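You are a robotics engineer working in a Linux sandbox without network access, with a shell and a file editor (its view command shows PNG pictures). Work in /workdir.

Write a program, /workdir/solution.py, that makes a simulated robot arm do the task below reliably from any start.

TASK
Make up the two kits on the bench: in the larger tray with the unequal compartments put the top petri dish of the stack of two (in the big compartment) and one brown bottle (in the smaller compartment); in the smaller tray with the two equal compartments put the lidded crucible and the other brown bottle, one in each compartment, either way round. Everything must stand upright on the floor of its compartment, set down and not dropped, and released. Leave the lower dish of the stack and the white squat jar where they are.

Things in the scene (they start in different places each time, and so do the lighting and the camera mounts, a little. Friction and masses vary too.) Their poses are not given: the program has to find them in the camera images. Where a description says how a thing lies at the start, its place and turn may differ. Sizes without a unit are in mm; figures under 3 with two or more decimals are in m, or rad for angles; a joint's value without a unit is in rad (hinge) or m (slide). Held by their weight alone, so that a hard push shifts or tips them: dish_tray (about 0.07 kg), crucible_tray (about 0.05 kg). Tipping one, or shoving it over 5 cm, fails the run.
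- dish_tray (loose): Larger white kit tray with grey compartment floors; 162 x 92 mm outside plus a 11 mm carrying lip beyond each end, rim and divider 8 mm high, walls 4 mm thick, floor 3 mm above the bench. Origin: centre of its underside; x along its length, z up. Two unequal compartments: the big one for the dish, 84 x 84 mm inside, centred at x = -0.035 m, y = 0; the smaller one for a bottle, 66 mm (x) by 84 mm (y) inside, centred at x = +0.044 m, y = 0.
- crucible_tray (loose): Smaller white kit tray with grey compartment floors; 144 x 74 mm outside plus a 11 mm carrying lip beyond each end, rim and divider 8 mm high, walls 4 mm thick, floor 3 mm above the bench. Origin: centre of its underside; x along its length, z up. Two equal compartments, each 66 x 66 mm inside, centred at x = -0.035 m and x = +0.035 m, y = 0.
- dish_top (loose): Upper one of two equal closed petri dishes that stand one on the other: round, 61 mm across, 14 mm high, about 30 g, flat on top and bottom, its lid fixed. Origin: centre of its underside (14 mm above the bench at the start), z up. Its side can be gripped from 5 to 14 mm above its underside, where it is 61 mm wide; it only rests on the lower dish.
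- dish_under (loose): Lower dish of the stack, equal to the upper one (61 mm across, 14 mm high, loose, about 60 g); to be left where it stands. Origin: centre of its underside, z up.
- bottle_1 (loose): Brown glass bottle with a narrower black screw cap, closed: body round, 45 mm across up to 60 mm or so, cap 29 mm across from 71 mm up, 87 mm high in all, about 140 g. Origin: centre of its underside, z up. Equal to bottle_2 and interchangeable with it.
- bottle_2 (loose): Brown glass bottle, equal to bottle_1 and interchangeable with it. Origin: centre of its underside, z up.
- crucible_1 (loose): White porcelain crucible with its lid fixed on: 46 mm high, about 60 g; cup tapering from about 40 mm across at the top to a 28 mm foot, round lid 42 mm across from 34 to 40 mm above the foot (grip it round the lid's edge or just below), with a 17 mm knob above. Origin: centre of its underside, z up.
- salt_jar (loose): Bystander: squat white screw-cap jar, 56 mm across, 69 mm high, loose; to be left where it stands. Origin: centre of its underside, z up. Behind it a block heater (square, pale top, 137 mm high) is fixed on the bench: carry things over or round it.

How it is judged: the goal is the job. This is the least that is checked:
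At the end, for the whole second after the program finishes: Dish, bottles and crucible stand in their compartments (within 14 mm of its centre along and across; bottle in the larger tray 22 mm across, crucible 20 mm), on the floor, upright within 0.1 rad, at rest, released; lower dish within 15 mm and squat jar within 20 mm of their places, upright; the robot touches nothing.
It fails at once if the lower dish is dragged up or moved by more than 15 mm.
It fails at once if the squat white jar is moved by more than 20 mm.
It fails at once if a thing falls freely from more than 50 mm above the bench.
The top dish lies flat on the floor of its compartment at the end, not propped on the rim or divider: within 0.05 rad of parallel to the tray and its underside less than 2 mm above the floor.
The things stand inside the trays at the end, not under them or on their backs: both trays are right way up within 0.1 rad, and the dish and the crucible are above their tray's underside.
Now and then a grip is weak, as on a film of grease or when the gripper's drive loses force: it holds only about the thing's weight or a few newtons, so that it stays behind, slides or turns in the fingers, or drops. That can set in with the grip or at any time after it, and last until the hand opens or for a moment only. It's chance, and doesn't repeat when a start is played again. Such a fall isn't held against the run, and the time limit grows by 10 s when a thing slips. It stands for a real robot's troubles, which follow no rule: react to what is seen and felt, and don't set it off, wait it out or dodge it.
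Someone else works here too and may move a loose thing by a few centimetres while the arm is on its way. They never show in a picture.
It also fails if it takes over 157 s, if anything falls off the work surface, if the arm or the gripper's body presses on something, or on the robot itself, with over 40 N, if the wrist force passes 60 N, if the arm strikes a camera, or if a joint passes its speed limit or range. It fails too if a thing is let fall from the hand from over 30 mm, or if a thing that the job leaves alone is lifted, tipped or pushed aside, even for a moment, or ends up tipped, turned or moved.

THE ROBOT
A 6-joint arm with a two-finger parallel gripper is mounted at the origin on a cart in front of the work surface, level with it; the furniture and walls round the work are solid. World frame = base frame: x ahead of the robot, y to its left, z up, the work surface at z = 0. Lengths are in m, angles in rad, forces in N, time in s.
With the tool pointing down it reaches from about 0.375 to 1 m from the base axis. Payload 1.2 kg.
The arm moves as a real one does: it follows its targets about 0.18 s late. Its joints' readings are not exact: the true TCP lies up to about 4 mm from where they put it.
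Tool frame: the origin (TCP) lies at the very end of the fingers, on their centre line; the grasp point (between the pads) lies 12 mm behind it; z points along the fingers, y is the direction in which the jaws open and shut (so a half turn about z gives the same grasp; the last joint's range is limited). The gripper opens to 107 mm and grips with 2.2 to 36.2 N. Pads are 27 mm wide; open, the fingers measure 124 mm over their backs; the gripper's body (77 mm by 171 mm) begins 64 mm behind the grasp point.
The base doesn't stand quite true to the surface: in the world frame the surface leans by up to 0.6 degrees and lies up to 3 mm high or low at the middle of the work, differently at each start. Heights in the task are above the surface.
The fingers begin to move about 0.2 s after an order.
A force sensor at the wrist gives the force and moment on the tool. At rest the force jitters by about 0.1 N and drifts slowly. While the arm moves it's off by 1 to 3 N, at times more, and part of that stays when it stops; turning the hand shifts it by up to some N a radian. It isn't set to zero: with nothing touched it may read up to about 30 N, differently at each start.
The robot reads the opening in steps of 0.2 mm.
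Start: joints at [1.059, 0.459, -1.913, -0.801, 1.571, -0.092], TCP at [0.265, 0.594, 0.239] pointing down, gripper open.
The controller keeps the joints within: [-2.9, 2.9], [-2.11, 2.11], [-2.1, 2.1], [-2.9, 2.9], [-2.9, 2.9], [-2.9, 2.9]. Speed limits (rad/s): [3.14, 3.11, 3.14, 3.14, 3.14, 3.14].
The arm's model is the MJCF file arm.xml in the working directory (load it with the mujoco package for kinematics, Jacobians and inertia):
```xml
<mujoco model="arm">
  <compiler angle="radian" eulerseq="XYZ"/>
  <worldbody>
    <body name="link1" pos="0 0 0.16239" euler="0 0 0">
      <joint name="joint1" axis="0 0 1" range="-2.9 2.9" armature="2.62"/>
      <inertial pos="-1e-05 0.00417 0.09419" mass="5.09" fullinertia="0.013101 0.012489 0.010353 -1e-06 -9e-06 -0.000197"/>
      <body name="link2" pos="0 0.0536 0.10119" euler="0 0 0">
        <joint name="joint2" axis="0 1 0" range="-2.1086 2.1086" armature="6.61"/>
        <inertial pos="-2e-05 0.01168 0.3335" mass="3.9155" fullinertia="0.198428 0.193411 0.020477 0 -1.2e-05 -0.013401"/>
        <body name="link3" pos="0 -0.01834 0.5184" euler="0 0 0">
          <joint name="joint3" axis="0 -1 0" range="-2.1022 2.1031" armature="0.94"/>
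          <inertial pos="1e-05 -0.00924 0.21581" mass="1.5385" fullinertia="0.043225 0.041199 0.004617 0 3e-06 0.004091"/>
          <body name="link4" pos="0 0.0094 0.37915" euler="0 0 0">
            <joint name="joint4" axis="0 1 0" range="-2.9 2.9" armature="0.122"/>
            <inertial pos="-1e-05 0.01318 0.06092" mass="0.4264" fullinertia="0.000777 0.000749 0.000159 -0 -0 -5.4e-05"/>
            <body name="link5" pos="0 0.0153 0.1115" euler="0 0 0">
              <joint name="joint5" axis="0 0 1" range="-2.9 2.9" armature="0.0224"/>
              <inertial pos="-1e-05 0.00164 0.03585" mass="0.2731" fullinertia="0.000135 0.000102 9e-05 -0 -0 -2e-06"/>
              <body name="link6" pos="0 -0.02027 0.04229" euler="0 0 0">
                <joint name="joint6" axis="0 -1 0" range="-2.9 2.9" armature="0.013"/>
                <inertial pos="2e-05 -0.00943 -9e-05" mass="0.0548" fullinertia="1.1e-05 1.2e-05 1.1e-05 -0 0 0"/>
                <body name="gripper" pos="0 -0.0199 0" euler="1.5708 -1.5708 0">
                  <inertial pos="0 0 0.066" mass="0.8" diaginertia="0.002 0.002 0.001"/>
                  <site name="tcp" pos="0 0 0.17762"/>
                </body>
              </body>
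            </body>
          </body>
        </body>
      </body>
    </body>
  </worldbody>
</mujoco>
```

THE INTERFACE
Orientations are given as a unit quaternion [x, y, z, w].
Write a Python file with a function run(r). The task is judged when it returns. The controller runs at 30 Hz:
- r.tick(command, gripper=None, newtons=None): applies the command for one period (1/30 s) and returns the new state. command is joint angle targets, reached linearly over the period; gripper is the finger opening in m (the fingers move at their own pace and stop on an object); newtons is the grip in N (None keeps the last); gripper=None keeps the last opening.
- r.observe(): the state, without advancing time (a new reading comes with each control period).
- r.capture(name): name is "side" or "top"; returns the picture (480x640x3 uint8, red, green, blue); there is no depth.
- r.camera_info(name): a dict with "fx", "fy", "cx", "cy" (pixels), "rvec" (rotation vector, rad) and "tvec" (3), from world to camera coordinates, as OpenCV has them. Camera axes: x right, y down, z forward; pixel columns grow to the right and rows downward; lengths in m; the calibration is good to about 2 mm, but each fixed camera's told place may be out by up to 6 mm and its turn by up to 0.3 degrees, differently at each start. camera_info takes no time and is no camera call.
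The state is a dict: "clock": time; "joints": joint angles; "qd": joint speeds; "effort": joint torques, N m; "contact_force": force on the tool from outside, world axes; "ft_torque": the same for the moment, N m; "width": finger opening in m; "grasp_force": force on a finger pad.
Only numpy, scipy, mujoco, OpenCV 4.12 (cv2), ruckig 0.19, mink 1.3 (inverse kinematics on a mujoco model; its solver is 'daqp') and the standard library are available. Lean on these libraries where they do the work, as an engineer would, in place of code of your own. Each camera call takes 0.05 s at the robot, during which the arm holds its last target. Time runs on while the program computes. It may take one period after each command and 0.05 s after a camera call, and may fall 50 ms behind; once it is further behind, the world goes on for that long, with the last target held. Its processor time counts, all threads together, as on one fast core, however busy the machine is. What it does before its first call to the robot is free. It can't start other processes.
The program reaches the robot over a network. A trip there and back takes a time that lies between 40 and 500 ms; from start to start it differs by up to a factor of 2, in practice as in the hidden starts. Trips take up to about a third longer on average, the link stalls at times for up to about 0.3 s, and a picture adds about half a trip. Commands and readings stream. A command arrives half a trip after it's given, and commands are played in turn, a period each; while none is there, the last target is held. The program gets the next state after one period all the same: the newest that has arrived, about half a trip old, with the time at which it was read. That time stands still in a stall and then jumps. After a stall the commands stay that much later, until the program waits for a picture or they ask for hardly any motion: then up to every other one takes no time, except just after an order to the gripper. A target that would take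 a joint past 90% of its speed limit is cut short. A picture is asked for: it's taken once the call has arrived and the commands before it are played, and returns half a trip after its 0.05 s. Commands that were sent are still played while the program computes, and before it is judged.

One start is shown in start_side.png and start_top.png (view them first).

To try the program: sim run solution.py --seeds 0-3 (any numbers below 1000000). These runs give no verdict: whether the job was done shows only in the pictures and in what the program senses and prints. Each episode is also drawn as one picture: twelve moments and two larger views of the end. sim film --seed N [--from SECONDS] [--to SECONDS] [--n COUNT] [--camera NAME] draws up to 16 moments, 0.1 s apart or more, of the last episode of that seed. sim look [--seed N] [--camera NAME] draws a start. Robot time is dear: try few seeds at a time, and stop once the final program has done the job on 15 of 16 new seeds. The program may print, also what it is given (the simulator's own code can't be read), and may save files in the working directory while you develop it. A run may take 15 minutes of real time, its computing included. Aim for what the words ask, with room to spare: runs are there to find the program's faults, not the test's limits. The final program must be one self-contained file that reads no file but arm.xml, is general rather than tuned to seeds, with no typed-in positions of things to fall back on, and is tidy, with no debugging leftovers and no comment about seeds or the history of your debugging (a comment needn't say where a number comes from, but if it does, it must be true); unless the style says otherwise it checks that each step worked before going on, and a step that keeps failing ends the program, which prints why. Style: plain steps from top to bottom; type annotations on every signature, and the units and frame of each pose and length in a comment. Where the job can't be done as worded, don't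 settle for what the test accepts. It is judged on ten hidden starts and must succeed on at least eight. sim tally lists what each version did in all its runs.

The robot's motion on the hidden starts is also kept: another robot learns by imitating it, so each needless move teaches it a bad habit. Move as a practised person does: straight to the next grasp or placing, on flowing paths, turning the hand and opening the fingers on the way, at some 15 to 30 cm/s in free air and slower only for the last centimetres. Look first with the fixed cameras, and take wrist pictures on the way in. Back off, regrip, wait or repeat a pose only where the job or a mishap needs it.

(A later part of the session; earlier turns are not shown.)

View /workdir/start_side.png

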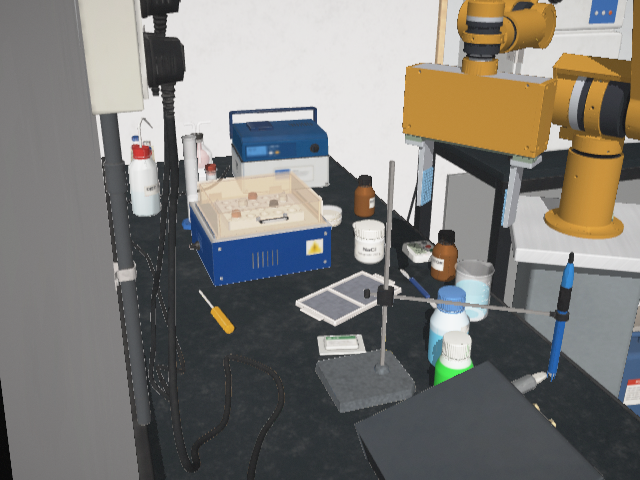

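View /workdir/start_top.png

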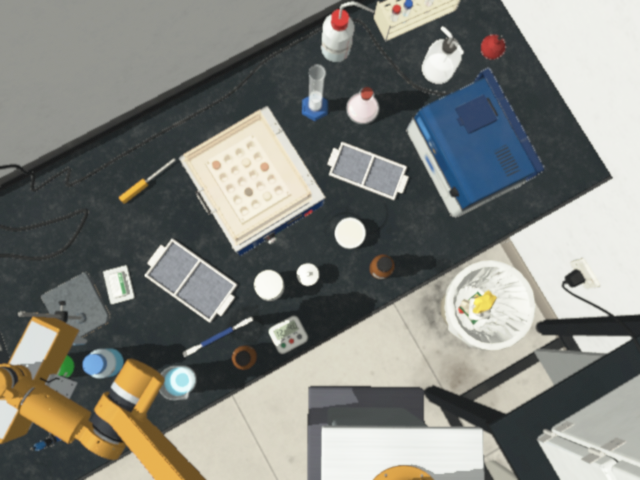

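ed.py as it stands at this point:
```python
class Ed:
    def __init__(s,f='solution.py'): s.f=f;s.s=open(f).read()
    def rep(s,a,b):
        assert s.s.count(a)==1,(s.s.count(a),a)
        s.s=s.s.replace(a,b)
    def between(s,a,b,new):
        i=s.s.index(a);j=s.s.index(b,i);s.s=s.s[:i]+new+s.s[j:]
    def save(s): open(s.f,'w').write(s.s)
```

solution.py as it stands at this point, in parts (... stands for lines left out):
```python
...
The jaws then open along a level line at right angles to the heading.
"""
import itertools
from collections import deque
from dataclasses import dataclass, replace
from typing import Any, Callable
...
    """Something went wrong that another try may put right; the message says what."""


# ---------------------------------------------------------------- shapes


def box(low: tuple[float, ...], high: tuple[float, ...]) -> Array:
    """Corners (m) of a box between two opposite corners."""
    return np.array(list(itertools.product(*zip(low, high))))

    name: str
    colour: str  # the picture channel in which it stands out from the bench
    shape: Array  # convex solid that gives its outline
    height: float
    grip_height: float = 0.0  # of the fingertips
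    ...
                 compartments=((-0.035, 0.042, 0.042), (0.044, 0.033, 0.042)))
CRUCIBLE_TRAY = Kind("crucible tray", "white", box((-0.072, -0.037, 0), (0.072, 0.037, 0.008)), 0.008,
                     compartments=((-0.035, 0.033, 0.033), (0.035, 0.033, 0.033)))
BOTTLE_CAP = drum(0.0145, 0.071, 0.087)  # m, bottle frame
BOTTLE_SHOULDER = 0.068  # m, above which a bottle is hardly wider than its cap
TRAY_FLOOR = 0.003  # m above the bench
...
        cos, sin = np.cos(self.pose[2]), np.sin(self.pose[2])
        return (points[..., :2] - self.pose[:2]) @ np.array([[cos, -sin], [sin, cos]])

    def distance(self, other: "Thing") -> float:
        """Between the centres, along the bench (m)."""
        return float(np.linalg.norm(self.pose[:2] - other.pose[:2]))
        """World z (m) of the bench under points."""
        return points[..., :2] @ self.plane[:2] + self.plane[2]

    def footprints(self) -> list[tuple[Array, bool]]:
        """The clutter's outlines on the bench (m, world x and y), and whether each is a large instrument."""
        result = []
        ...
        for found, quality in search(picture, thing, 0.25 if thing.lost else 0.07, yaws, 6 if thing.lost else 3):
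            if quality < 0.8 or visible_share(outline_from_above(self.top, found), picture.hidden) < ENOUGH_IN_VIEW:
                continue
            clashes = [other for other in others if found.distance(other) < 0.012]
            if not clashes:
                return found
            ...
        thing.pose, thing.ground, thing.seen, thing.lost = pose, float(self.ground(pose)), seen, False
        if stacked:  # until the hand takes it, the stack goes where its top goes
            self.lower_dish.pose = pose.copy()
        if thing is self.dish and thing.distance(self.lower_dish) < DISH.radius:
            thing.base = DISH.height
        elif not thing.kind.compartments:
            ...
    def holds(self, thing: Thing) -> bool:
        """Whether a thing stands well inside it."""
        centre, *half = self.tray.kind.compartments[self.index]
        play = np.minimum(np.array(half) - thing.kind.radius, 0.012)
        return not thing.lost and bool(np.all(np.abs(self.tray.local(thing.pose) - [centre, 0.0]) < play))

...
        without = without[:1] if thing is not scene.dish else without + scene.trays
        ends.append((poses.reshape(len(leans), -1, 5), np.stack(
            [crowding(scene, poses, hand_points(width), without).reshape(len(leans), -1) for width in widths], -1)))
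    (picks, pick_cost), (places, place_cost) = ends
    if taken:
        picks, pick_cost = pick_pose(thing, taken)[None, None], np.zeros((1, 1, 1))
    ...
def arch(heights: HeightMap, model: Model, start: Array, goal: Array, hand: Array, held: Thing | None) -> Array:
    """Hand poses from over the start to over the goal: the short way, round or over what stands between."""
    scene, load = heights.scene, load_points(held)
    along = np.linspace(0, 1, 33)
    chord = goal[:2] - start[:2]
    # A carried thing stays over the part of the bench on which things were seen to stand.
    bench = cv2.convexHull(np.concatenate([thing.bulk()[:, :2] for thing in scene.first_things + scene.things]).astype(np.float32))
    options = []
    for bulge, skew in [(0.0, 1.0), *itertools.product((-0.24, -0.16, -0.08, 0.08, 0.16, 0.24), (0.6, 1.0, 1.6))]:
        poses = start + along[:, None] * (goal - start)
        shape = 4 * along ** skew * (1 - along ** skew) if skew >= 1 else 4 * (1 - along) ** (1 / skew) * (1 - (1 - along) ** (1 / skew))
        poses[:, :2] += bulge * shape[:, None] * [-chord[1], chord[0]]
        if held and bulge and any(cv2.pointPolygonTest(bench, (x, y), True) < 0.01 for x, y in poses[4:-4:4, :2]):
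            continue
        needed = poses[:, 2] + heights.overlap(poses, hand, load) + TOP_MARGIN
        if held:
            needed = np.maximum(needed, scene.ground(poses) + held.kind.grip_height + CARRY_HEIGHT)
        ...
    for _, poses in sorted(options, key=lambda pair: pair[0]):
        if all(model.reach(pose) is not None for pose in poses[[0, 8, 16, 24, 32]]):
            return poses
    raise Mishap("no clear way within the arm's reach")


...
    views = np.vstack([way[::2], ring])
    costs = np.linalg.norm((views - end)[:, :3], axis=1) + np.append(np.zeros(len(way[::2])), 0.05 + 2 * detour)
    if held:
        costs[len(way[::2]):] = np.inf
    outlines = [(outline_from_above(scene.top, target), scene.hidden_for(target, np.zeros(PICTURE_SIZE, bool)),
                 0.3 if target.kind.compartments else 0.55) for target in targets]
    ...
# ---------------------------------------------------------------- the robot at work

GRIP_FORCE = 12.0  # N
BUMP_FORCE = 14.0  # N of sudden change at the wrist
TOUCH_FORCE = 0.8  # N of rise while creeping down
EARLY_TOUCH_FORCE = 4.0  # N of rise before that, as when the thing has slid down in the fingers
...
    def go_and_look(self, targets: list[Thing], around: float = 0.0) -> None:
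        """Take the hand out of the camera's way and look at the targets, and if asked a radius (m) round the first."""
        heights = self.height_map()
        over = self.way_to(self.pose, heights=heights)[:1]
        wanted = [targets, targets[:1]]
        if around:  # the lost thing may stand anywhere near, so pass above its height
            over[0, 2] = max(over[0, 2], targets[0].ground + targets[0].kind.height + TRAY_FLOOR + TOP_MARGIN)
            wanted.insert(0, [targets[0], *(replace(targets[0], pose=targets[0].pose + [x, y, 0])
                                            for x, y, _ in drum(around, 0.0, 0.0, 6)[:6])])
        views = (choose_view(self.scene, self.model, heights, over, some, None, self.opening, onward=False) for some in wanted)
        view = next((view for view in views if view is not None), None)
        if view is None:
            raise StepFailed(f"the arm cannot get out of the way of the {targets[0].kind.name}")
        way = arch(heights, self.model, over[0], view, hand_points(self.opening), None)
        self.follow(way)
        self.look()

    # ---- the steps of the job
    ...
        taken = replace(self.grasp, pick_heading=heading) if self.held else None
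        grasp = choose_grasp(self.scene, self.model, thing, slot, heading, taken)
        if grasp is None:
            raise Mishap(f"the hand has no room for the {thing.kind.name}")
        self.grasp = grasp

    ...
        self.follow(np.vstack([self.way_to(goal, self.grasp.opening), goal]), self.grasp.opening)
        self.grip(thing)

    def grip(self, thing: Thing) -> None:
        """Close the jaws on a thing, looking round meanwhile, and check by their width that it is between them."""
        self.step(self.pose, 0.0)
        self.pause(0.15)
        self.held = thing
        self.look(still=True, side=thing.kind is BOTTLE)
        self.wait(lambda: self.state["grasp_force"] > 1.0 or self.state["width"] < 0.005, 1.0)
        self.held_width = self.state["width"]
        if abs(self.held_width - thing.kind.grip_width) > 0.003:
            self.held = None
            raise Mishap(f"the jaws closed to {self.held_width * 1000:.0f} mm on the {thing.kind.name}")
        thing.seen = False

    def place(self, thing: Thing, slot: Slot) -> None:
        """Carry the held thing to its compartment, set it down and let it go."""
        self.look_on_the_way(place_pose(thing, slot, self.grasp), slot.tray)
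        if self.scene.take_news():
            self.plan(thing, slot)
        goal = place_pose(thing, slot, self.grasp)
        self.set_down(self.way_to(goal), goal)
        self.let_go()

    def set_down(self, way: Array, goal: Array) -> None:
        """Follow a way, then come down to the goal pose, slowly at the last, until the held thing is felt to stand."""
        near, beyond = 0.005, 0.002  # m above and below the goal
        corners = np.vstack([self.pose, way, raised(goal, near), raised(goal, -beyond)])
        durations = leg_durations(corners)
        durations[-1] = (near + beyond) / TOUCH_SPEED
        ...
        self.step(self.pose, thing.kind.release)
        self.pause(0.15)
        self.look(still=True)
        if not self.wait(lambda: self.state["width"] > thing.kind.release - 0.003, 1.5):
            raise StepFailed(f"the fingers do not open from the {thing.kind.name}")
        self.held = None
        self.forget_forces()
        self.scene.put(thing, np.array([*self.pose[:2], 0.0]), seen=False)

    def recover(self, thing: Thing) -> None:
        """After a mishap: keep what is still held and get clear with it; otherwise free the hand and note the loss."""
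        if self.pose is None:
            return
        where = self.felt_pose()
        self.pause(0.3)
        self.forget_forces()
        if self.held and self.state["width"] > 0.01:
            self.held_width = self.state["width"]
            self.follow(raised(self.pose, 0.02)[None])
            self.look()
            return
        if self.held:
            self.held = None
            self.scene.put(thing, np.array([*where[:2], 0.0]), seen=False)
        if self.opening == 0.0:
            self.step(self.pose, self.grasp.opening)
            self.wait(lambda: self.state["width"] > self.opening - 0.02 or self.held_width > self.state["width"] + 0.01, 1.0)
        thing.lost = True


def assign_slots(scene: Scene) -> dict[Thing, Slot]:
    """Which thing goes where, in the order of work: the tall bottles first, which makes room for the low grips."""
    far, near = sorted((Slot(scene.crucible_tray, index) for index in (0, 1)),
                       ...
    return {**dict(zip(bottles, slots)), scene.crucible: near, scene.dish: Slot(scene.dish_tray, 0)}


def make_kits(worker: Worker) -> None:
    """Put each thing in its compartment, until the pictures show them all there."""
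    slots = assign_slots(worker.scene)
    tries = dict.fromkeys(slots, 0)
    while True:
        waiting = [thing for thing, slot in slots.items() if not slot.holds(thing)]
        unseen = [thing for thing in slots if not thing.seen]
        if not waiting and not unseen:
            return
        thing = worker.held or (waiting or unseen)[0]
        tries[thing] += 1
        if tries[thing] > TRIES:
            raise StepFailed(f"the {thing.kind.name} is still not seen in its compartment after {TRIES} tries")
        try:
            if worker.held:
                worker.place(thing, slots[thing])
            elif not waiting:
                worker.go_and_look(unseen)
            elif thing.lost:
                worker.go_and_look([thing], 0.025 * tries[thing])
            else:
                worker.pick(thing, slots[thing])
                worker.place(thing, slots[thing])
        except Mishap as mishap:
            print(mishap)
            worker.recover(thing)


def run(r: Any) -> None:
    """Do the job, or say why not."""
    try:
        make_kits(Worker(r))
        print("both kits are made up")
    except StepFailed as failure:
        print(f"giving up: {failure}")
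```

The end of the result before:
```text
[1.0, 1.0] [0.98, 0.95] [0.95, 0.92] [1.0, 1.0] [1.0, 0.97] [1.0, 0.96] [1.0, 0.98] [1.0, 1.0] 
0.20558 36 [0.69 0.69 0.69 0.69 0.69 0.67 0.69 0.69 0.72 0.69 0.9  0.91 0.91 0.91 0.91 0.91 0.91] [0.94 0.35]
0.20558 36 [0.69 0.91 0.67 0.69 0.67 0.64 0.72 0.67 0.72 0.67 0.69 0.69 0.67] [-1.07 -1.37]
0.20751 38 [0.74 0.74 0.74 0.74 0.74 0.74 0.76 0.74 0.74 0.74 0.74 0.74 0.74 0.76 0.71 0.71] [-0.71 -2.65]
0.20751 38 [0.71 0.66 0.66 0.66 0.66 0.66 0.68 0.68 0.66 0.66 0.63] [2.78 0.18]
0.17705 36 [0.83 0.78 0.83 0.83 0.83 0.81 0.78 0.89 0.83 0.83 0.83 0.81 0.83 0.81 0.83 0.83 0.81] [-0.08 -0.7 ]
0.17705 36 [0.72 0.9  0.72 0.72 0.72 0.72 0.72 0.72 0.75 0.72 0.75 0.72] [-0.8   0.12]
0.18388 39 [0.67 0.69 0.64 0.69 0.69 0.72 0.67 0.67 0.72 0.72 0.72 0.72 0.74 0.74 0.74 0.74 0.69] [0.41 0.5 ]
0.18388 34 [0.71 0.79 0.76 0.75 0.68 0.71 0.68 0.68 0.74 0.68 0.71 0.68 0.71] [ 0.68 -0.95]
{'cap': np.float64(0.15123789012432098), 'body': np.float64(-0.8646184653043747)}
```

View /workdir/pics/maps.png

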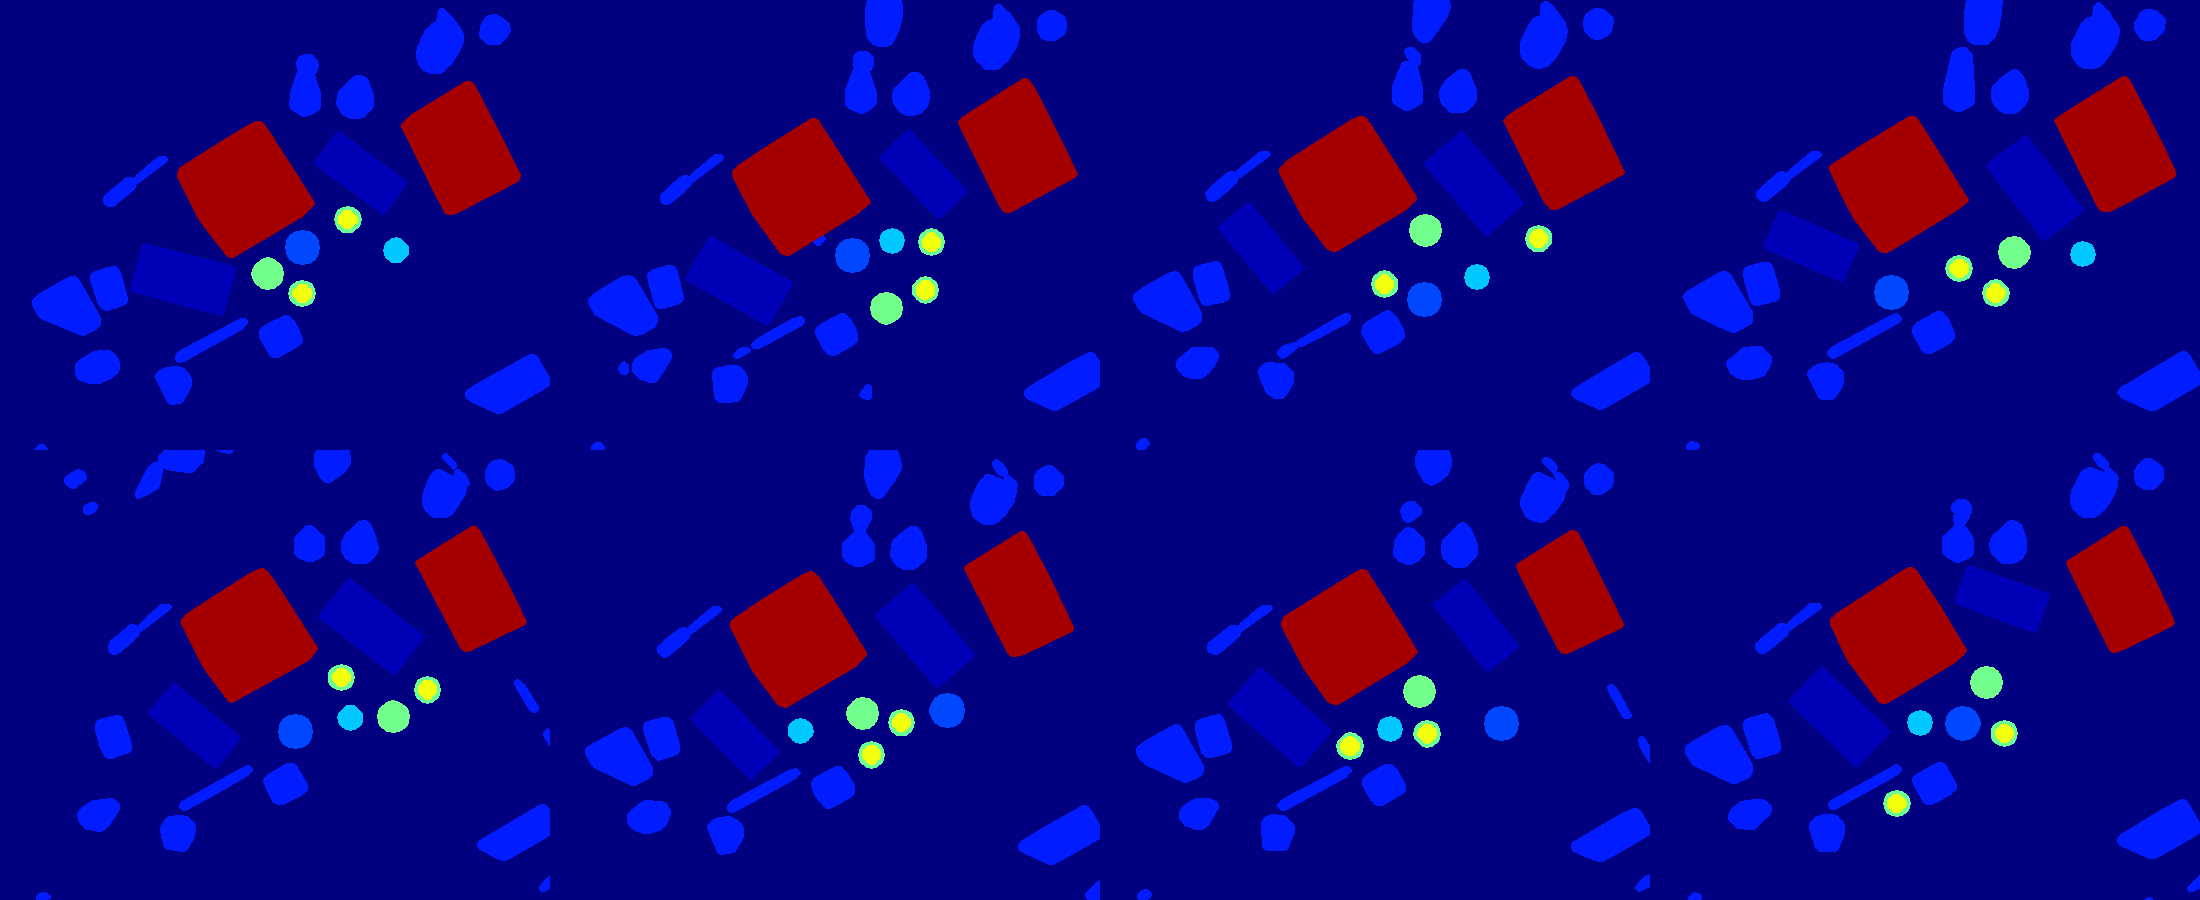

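```bash
cd /workdir; python - <<'E'
from ed import *
e=Ed()
e.between("    shape: Array  # convex","BOTTLE_CAP =",'''    shape: Array  # convex solid that gives its outline in a picture
    radius: float  # half its width
    height: float
    grip_height: float = 0.0  # of the fingertips
    grip_width: float = 0.0  # that the jaws read on it
    release: float = 0.0  # opening of the jaws to let it go
    leans: tuple[float, ...] = ()  # rad, with which the hand may hold it
    compartments: tuple[tuple[float, float, float], ...] = ()  # centre x, half length, half width


# A bottle is held by its cap and the crucible by its lid: each hangs upright, and one that stays
# behind in a weak grip is clear of the fingers before they move sideways.
BOTTLE = Kind("bottle", "brown", drum(0.021, 0.002, 0.058), 0.0225, 0.087,
              grip_height=0.074, grip_width=0.0285, release=0.050, leans=(0.0, 0.18, 0.35, 0.5))
CRUCIBLE = Kind("crucible", "white", drum(0.021, 0.034, 0.038), 0.021, 0.046,
                grip_height=0.024, grip_width=0.040, release=0.060, leans=(0.0, 0.18, 0.35))
DISH = Kind("dish", "white", drum(0.0305, 0.0, 0.014), 0.0305, 0.014,
            grip_height=0.0075, grip_width=0.060, release=0.066, leans=(0.0, 0.12, 0.24))
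JAR = Kind("jar", "white", drum(0.028, 0.0, 0.069), 0.028, 0.069)
DISH_TRAY = Kind("dish tray", "white", box((-0.081, -0.046, 0), (0.081, 0.046, 0.008)), 0.046, 0.008,
                 compartments=((-0.035, 0.042, 0.042), (0.044, 0.033, 0.042)))
CRUCIBLE_TRAY = Kind("crucible tray", "white", box((-0.072, -0.037, 0), (0.072, 0.037, 0.008)), 0.037, 0.008,
                     compartments=((-0.035, 0.033, 0.033), (0.035, 0.033, 0.033)))
''')
e.rep("play = np.minimum(np.array(half) - thing.kind.radius, 0.012)","play = np.minimum(np.array(half) - thing.kind.radius, 0.012) - 0.0015")
e.rep("if found.distance(other) < 0.012]","if found.distance(other) < (0.012 if other is self.lower_dish else 0.03)]")
# bench hull as a scene method
e.rep('''    def footprints(self)''','''    def over_bench(self, poses: Array) -> Array:
        """Which hand poses are over the part of the bench on which things were seen to stand."""
        corners = np.concatenate([thing.bulk()[:, :2] for thing in self.first_things + self.things])
        hull = cv2.convexHull(corners.astype(np.float32))
        return np.array([cv2.pointPolygonTest(hull, (x, y), True) > 0.01 for x, y in poses[:, :2].tolist()])

    def footprints(self)''')
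e.between("    along = np.linspace(0, 1, 33)","        needed = poses",'''    along = np.linspace(0, 1, 33)
    sideways = np.array([start[1] - goal[1], goal[0] - start[0], 0, 0, 0])
    bends = [(0.0, 0.0), *itertools.product((-0.24, -0.16, -0.08, 0.08, 0.16, 0.24), (-0.8, 0.0, 0.8))]
    ways = np.array([start + np.outer(along, goal - start)
                     + np.outer(4 * bulge * along * (1 - along) * (1 + skew * (1 - 2 * along)), sideways)
                     for bulge, skew in bends])
    if held:  # a carried thing may drop, so it takes no bend beyond the bench
        safe = scene.over_bench(ways[:, 4:-4:4].reshape(-1, 5)).reshape(len(ways), -1).all(axis=1)
        ways = ways[safe | (np.arange(len(ways)) == 0)]
    options = []
    for poses in ways:
''')
e.rep("        costs[len(way[::2]):] = np.inf","        costs[-len(ring):][~scene.over_bench(ring) | (rise > 0.02)] = np.inf")
e.between("    ends = []\n","    (picks, pick_cost)",'''    ends = []
    for foot, widths in ((np.array([*thing.pose[:2], thing.underside]), openings), (slot.centre(), (kind.release,))):
        headings = np.arctan2(foot[1], foot[0]) + turns
        poses = np.array([holding_pose(foot, kind, heading, lean) for lean in leans for heading in headings])
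        under = [other for other in (scene.lower_dish, *scene.trays) if other.covers(foot)]
        costs = [crowding(scene, poses, hand_points(width), [thing, *under]) for width in widths]
        ends.append((poses.reshape(len(leans), -1, 5), np.stack(costs, axis=-1).reshape(len(leans), -1, len(widths))))
''')
e.rep('''    def distance(self''','''    def covers(self, point: Array) -> bool:
        """Whether a point (m, world frame) is over it."""
        if self.kind.compartments:
            return bool(np.all(np.abs(self.local(point)) < self.kind.shape.max(axis=0)[:2]))
        return bool(np.linalg.norm(self.local(point)) < self.kind.radius)

    def distance(self''')
e.between("        if thing is self.dish and thing.distance(self.lower_dish) < DISH.radius","\n\n# ------",'''        if thing is self.dish and self.lower_dish.covers(pose):
            thing.base = DISH.height
        elif not thing.kind.compartments:
            thing.base = TRAY_FLOOR if any(tray.covers(pose) for tray in self.trays) else 0.0
''')
e.between("    def grip(self","    def place(self",'''    def grip(self, thing: Thing) -> None:
        """Close the jaws on a thing, looking round meanwhile, and check that they hold it firmly."""
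        self.step(self.pose, 0.0)
        self.pause(0.15)
        self.held = thing
        self.look(still=True, side=thing.kind is BOTTLE)
        self.wait(lambda: self.state["grasp_force"] > FIRM_GRIP or self.state["width"] < 0.005, 0.6)
        if abs(self.state["width"] - thing.kind.grip_width) < 0.003 and self.state["grasp_force"] < FIRM_GRIP:
            print(f"the grip on the {thing.kind.name} feels weak; gripping again")
            self.open_fingers(thing.kind.release)
            self.step(self.pose, 0.0)
            self.wait(lambda: self.state["grasp_force"] > FIRM_GRIP, 1.5)
        self.held_width = self.state["width"]
        if abs(self.held_width - thing.kind.grip_width) > 0.003:
            self.held = None
            raise Mishap(f"the jaws closed to {self.held_width * 1000:.0f} mm on the {thing.kind.name}")
        thing.seen = False

    def open_fingers(self, opening: float) -> None:
        """Order an opening (m), unless that is done already, and wait for it."""
        if opening != self.opening:
            self.step(self.pose, opening)
        if not self.wait(lambda: self.state["width"] > opening - 0.003, 2.0):
            raise StepFailed("the fingers do not open")

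''')
e.between("        if not self.wait(lambda: self.state[\"width\"] > thing.kind.release","        self.held = None\n        self.forget","        self.open_fingers(thing.kind.release)\n")
e.between("    def recover(self","def assign_slots",'''    def recover(self, thing: Thing) -> None:
        """After a mishap: get clear with what is still held; otherwise free the hand and note that the thing is lost."""
        where = self.felt_pose()
        self.pause(0.3)
        self.forget_forces()
        if self.held and self.state["width"] > 0.01:
            self.held_width = self.state["width"]
            self.follow(raised(self.pose, 0.02)[None])
            self.look()
            return
        if self.held:
            self.held = None
            self.scene.put(thing, np.array([*where[:2], 0.0]), seen=False)
        elif self.opening == 0.0 and self.state["width"] > 0.005:  # shut on something, though not as meant
            self.open_fingers(min(self.state["width"] + 0.015, WIDE_OPEN))
        thing.lost = True


''')
e.rep("BUMP_FORCE =","FIRM_GRIP = 8.0  # N that a pad must feel\nBUMP_FORCE =")
e.rep('''

# ---------------------------------------------------------------- shapes
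''','''

class NoRoom(Exception):
    """The hand cannot get at a thing as matters stand; the message says why."""


# ---------------------------------------------------------------- shapes
''')
e.rep('raise Mishap("no clear way','raise NoRoom("no clear way')
e.rep('raise Mishap(f"the hand has no room','raise NoRoom(f"the hand has no room')
e.between("def make_kits","def run(",'''def make_kits(worker: Worker) -> None:
    """Put each thing in its compartment, until the pictures show them all there."""
    slots = assign_slots(worker.scene)
    tries: Counter[Thing] = Counter()
    looks: Counter[Thing] = Counter()
    while True:
        waiting = [thing for thing, slot in slots.items() if not slot.holds(thing)]
        unseen = [thing for thing in slots if not thing.seen]
        if not worker.held and not waiting and not unseen:
            return
        thing = worker.held or (waiting or unseen)[0]
        name = thing.kind.name
        try:
            if not worker.held and (thing.lost or not waiting):
                if looks[thing] == TRIES:
                    raise StepFailed(f"the {name} is not seen standing anywhere; it may have fallen over")
                around = 0.04 * (looks[thing] + thing.lost)  # each look that fails, the arm makes more room
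                worker.go_and_look([thing] if thing.lost else unseen, around)
                looks[thing] += 1
                continue
            if tries[thing] == TRIES:
                raise StepFailed(f"the {name} is not in its compartment after {TRIES} tries")
            tries[thing] += 1
            looks[thing] = 0
            if not worker.held:
                worker.pick(thing, slots[thing])
            worker.place(thing, slots[thing])
        except Mishap as mishap:
            print(mishap)
            looks[thing] += thing.lost
            worker.recover(thing)
        except NoRoom as reason:
            print(reason)
            looks[thing] += 1
            slots[thing] = slots.pop(thing)  # the others first: that may make room


''')
e.rep("if looks[thing] == TRIES","if looks[thing] >= TRIES")
e.rep("TRIES = 7 ","TRIES = 5 ")
e.rep("import deque","import Counter, deque")
e.rep('''        self.follow(way)
        self.look()''','''        self.follow(way, WIDE_OPEN if self.opening == 0.0 else None)
        self.look()''')
e.rep('''        way = arch(heights, self.model, over[0], view, hand_points(self.opening), None)
''','''        way = arch(heights, self.model, over[0], view, hand_points(self.opening, opening), None)
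''')
e.rep("WIDE_OPEN if self.opening == 0.0 else None)","opening)")
e.rep("some, None, self.opening, onward=False)","some, None, opening, onward=False)")
e.rep('''        over = self.way_to(self.pose, heights=heights)[:1]
''','''        opening = self.opening or WIDE_OPEN  # shut fingers open on the way
        over = self.way_to(self.pose, opening, heights)[:1]
''')
e.save()
E
python t8.py; sim run dev.py --seeds 2,5,8,9,10,11
```

```text
[0.86, 0.79] [0.97, 0.92] [0.85, 0.81] [0.83, 0.77] [0.97, 0.91] [0.93, 0.84] [0.93, 0.92] [0.85, 0.82] 
0.20558 32 [0.91 0.91 0.91 0.91 0.91 0.91 0.91 0.91 0.91 0.91 0.94 0.95 0.95 0.95 0.95 0.95 0.95] [ 1.19 -0.03]
0.20558 32 [0.97 1.   0.94 0.97 0.97 0.97 0.97 0.94 0.97 0.97 0.97 0.97 0.97] [-0.88 -1.15]
0.20751 32 [1.   0.97 0.97 0.97 0.97 1.   0.97 1.   0.97 0.97 0.97 0.97 0.97 0.97 0.97 0.97] [-0.36 -2.71]
0.20751 34 [0.94 0.94 0.93 0.94 0.94 0.94 0.94 0.94 0.94 0.94 0.94] [3.02 0.06]
0.17705 32 [1.   0.97 1.   0.97 0.97 0.97 0.97 0.97 0.97 1.   1.   0.97 0.97 0.97 1.   0.97] [ 0.07 -0.5 ]
0.17705 32 [0.97 0.95 0.97 0.97 0.97 0.97 0.97 0.97 0.97 0.97 0.97 0.97] [-0.68  0.09]
0.18388 32 [1. 1. 1. 1. 1. 1. 1. 1. 1. 1. 1. 1. 1. 1. 1. 1. 1.] [0.58 0.54]
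0.18388 30 [0.97 0.96 0.97 1.   0.97 0.97 0.97 0.97 0.97 0.97 0.97 0.97 0.97] [ 0.78 -0.84]
{'cap': np.float64(0.08104394376277924), 'body': np.float64(-0.1283288449048996)}
seed 2: ran (39.54 s, 0.6 s of it while the program computed)
  peaks (forces smoothed over 0.04 s; joint_speed as a share of its limit): {'wrist_N': 8.22, 'joint_speed': 0.5}; upsets: ['dish_tray was moved 19 mm at 14.3 s']
  printed:
      0.6   view bottle (0.19, 'on')
      6.9 picked bottle [0.4238 0.2294 0.0755 0.4899 0.18  ] w 0.0285 cost 0.2 open 0.104
      6.9   view crucible tray (0.12, 'DETOUR 0.00')
     10.8   down dz mm 0.2 peak z 0.114 [0.5221 0.4982 0.0814 0.5655 0.18  ]
     11.3   view bottle (0.29, 'on')
     16.0 the dish tray has moved by 19 mm
     16.0 picked bottle [ 0.5159 -0.0783  0.073   0.4194  0.    ] w 0.0285 cost 0.1 open 0.104
     16.0   view dish tray (0.12, 'on')
     19.8   down dz mm -0.1 peak z 0.111 [0.6755 0.0726 0.0781 0.2971 0.    ]
     20.4   view crucible (0.12, 'DETOUR 0.08')
     23.9 picked crucible [ 0.4398  0.0455  0.0241 -0.0869  0.    ] w 0.0394 cost 0.6 open 0.104
     23.9   view crucible tray (0.15, 'on')
     28.4   down dz mm -1.0 peak z 0.083 [0.4677 0.455  0.0317 0.0108 0.    ]
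     29.0   view dish (0.18, 'on')
     32.6 picked dish [ 0.3944  0.15    0.0224 -1.5367  0.    ] w 0.0601 cost 1.2 open 0.104
     32.6   view dish tray (0.11, 'on')
     36.1   down dz mm -0.1 peak z 0.043 [ 0.6173  0.0212  0.0116 -1.6762  0.    ]
     38.1 DONE
     38.1 plane [ 5.0963  9.6507 -2.5663] final [('bottle', [0.2, -0.1]), ('bottle', [0.6, -0.7]), ('crucible', [0.4, 1.2]), ('dish', [-0.3, -0.7])]
    weak []
    log 0.21520
seed 5: ran (37.18 s, 0.38 s of it while the program computed)
  peaks (forces smoothed over 0.04 s; joint_speed as a share of its limit): {'wrist_N': 9.4, 'joint_speed': 0.52}
  printed:
      0.8   view bottle (0.17, 'on')
      7.2 picked bottle [0.4043 0.3009 0.0777 0.6341 0.    ] w 0.0285 cost 0.1 open 0.104
      7.2   view dish tray (0.18, 'on')
      9.6   down dz mm 1.5 peak z 0.114 [0.4904 0.4736 0.0813 0.763  0.    ]
     10.2   view bottle (0.17, 'on')
     13.9 picked bottle [0.4299 0.1466 0.0761 0.7088 0.    ] w 0.0285 cost 0.1 open 0.104
     13.9   view crucible tray (0.13, 'DETOUR 0.05')
     17.7   down dz mm 0.8 peak z 0.111 [0.6743 0.0718 0.0784 0.6758 0.    ]
     18.2   view crucible (0.19, 'on')
     21.7 picked crucible [0.4402 0.2218 0.0266 0.0848 0.    ] w 0.0397 cost 0.4 open 0.104
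     21.7   view crucible tray (0.11, 'on')
     25.5   down dz mm 0.3 peak z 0.06 [0.6228 0.0285 0.0283 0.4258 0.    ]
     26.1   view dish (0.11, 'DETOUR 0.10')
     29.5 picked dish [ 0.4533 -0.0029  0.0222  0.1835  0.    ] w 0.0599 cost 0.6 open 0.104
     29.5   view dish tray (0.15, 'on')
     33.7   down dz mm 0.3 peak z 0.047 [ 0.4387  0.416   0.0149 -0.0028  0.    ]
     35.8 DONE
     35.8 plane [0.5162 8.3071 0.4706] final [('bottle', [-0.2, -0.5]), ('bottle', [-1.3, 0.1]), ('crucible', [0.5, 1.2]), ('dish', [0.4, 1.6])]
    weak []
    log 0.20668
seed 8: ran (19.87 s, 0.94 s of it while the program computed)
  peaks (forces smoothed over 0.04 s; joint_speed as a share of its limit): {'wrist_N': 8.05, 'joint_speed': 0.52}; upsets: ['dish_tray was moved 16 mm at 13.4 s']
  printed:
      0.4   view bottle (0.2, 'on')
      6.7 picked bottle [0.4868 0.2148 0.078  0.4073 0.    ] w 0.0285 cost 0.1 open 0.104
      6.7   view crucible tray (0.16, 'on')
     10.0   down dz mm 0.7 peak z 0.124 [0.4539 0.4597 0.0807 0.4051 0.    ]
     10.5   view bottle (0.23, 'on')
     14.3 the dish tray has moved by 16 mm
     14.4 picked bottle [0.4999 0.0685 0.0778 0.3262 0.    ] w 0.0285 cost 0.1 open 0.104
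     14.4   view dish tray (0.15, 'on')
     17.6   down dz mm 0.7 peak z 0.113 [0.6628 0.1316 0.0802 0.386  0.    ]
     18.2 no clear way within the arm's reach
     18.2 no clear way within the arm's reach
     18.2 no clear way within the arm's reach
     18.2 no clear way within the arm's reach
     18.2 no clear way within the arm's reach
     18.2 no clear way within the arm's reach
     18.2 no clear way within the arm's reach
     18.2 no clear way within the arm's reach
     18.2 no clear way within the arm's reach
     18.2 no clear way within the arm's reach
     18.2 FAILED the crucible is not in its compartment after 5 tries
     18.2 plane [-3.8491 -0.0714  5.4589] final [('bottle', [-0.7, 1.0]), ('bottle', [1.8, -0.6])]
    weak []
    log 0.20369
seed 9: ran (34.26 s, 0.51 s of it while the program computed)
  peaks (forces smoothed over 0.04 s; joint_speed as a share of its limit): {'wrist_N': 10.37, 'joint_speed': 0.51}; upsets: ['dish_tray was moved 22 mm at 7.9 s']
  printed:
      0.4   view bottle (0.19, 'on')
      6.6 picked bottle [0.4147 0.1534 0.0767 0.3494 0.    ] w 0.0285 cost 0.1 open 0.104
      6.6   view dish tray (0.12, 'on')
      8.8 the dish tray has moved by 22 mm
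     10.3   down dz mm 1.4 peak z 0.109 [0.4421 0.4689 0.0778 0.4348 0.    ]
     10.8   view bottle (0.25, 'on')
     15.0 picked bottle [ 0.5024 -0.0275  0.0777  0.3254  0.18  ] w 0.0285 cost 0.3 open 0.104
     15.0   view crucible tray (0.12, 'on')
     18.3   down dz mm 0.5 peak z 0.111 [0.6862 0.0974 0.0792 0.3315 0.18  ]
     18.8   view crucible (0.12, 'DETOUR 0.09')
     22.1 picked crucible [0.5395 0.0839 0.027  1.2942 0.    ] w 0.0396 cost 0.6 open 0.104
     22.1   view crucible tray (0.13, 'on')
     24.3   down dz mm 0.4 peak z 0.062 [0.6679 0.0307 0.0292 1.3774 0.    ]
     24.8   view dish (0.18, 'on')
     28.5 picked dish [0.4219 0.278  0.0239 0.3916 0.    ] w 0.0601 cost 0.8 open 0.104
     28.5   view dish tray (0.1, 'on')
     31.1   down dz mm 1.1 peak z 0.045 [0.4126 0.3963 0.0118 0.3839 0.    ]
     32.9 DONE
     32.9 plane [-6.2007 -6.945   6.9522] final [('bottle', [-1.0, -0.9]), ('bottle', [0.7, -0.3]), ('crucible', [0.5, 1.1]), ('dish', [0.4, 1.9])]
    weak [(6.5, 0.5)]
    log 0.20997
seed 10: ran (34.23 s, 0.41 s of it while the program computed)
  peaks (forces smoothed over 0.04 s; joint_speed as a share of its limit): {'wrist_N': 10.5, 'joint_speed': 0.5}
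  printed:
      0.4   view bottle (0.19, 'on')
      6.7 picked bottle [0.3885 0.164  0.0788 0.0148 0.    ] w 0.0285 cost 0.3 open 0.104
      6.7   view crucible tray (0.12, 'on')
     10.2   down dz mm 0.9 peak z 0.114 [0.4588 0.4546 0.0823 0.0167 0.    ]
     10.8   view bottle (0.23, 'on')
     14.9 picked bottle [0.4763 0.0002 0.0783 0.0001 0.    ] w 0.0285 cost 0.1 open 0.104
     14.9   view dish tray (0.13, 'on')
     18.1   down dz mm -0.2 peak z 0.113 [ 0.6426  0.0865  0.0812 -0.0564  0.    ]
     18.7   view crucible (0.16, 'on')
     22.1 picked crucible [0.4354 0.284  0.0289 0.008  0.35  ] w 0.0405 cost 0.9 open 0.104
     22.1   view crucible tray (0.13, 'on')
     24.1   down dz mm 0.9 peak z 0.064 [0.4363 0.3896 0.0321 0.5373 0.35  ]
     24.6   view dish (0.17, 'on')
     28.0 picked dish [0.4557 0.0895 0.0258 0.194  0.    ] w 0.0599 cost 0.5 open 0.104
     28.0   view dish tray (0.1, 'on')
     30.9   down dz mm 0.1 peak z 0.047 [0.5882 0.0317 0.0143 0.0531 0.    ]
     32.9 DONE
     32.9 plane [-3.1212  2.078   5.5688] final [('bottle', [-0.6, 0.6]), ('bottle', [-0.1, -0.8]), ('crucible', [1.0, 1.6]), ('dish', [0.7, 1.0])]
    weak [(22.5, 5.3)]
    log 0.19393
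seed 11: ran (35.31 s, 0.39 s of it while the program computed)
  peaks (forces smoothed over 0.04 s; joint_speed as a share of its limit): {'wrist_N': 8.31, 'joint_speed': 0.5}
  printed:
      0.4   view bottle (0.23, 'on')
      6.5 picked bottle [0.4812 0.0868 0.0743 0.364  0.    ] w 0.0285 cost 0.1 open 0.104
      6.5   view crucible tray (0.2, 'on')
     10.4   down dz mm 0.0 peak z 0.138 [0.4594 0.4489 0.0766 0.3962 0.    ]
     10.9   view bottle (0.24, 'on')
     14.7 picked bottle [0.438  0.019  0.0743 0.4235 0.    ] w 0.0285 cost 0.1 open 0.104
     14.7   view dish tray (0.14, 'on')
     17.9   down dz mm 0.9 peak z 0.11 [0.6289 0.0423 0.0778 0.4463 0.    ]
     18.4   view crucible (0.19, 'on')
     21.7 picked crucible [0.4065 0.2686 0.024  0.0136 0.    ] w 0.0399 cost 1.3 open 0.064
     21.7   view crucible tray (0.13, 'on')
     24.5   down dz mm 0.6 peak z 0.059 [0.4076 0.4027 0.0269 0.3981 0.    ]
     25.0   view dish (0.16, 'on')
     28.1 picked dish [ 0.4119  0.1713  0.0216 -0.1753  0.24  ] w 0.0599 cost 1.5 open 0.104
     28.1   view dish tray (0.09, 'DETOUR 0.00')
     28.6 the dish slipped
     33.9 FAILED the dish is not seen standing anywhere; it may have fallen over
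     33.9 plane [ 1.8664 -1.164  -0.4455] final [('bottle', [1.3, -1.2]), ('bottle', [-0.2, -0.6]), ('crucible', [0.4, 1.2])]
    weak [(21.6, 0.5), (28.6, 0.6)]
    log 0.19608
seed 2 drawn, picture: /workdir/pics/film_27_2.png
seed 5 drawn, picture: /workdir/pics/film_27_5.png
seed 8 drawn, picture: /workdir/pics/film_27_8.png
seed 9 drawn, picture: /workdir/pics/film_27_9.png
seed 10 drawn, picture: /workdir/pics/film_27_10.png
seed 11 drawn, picture: /workdir/pics/film_27_11.png
6 run
```

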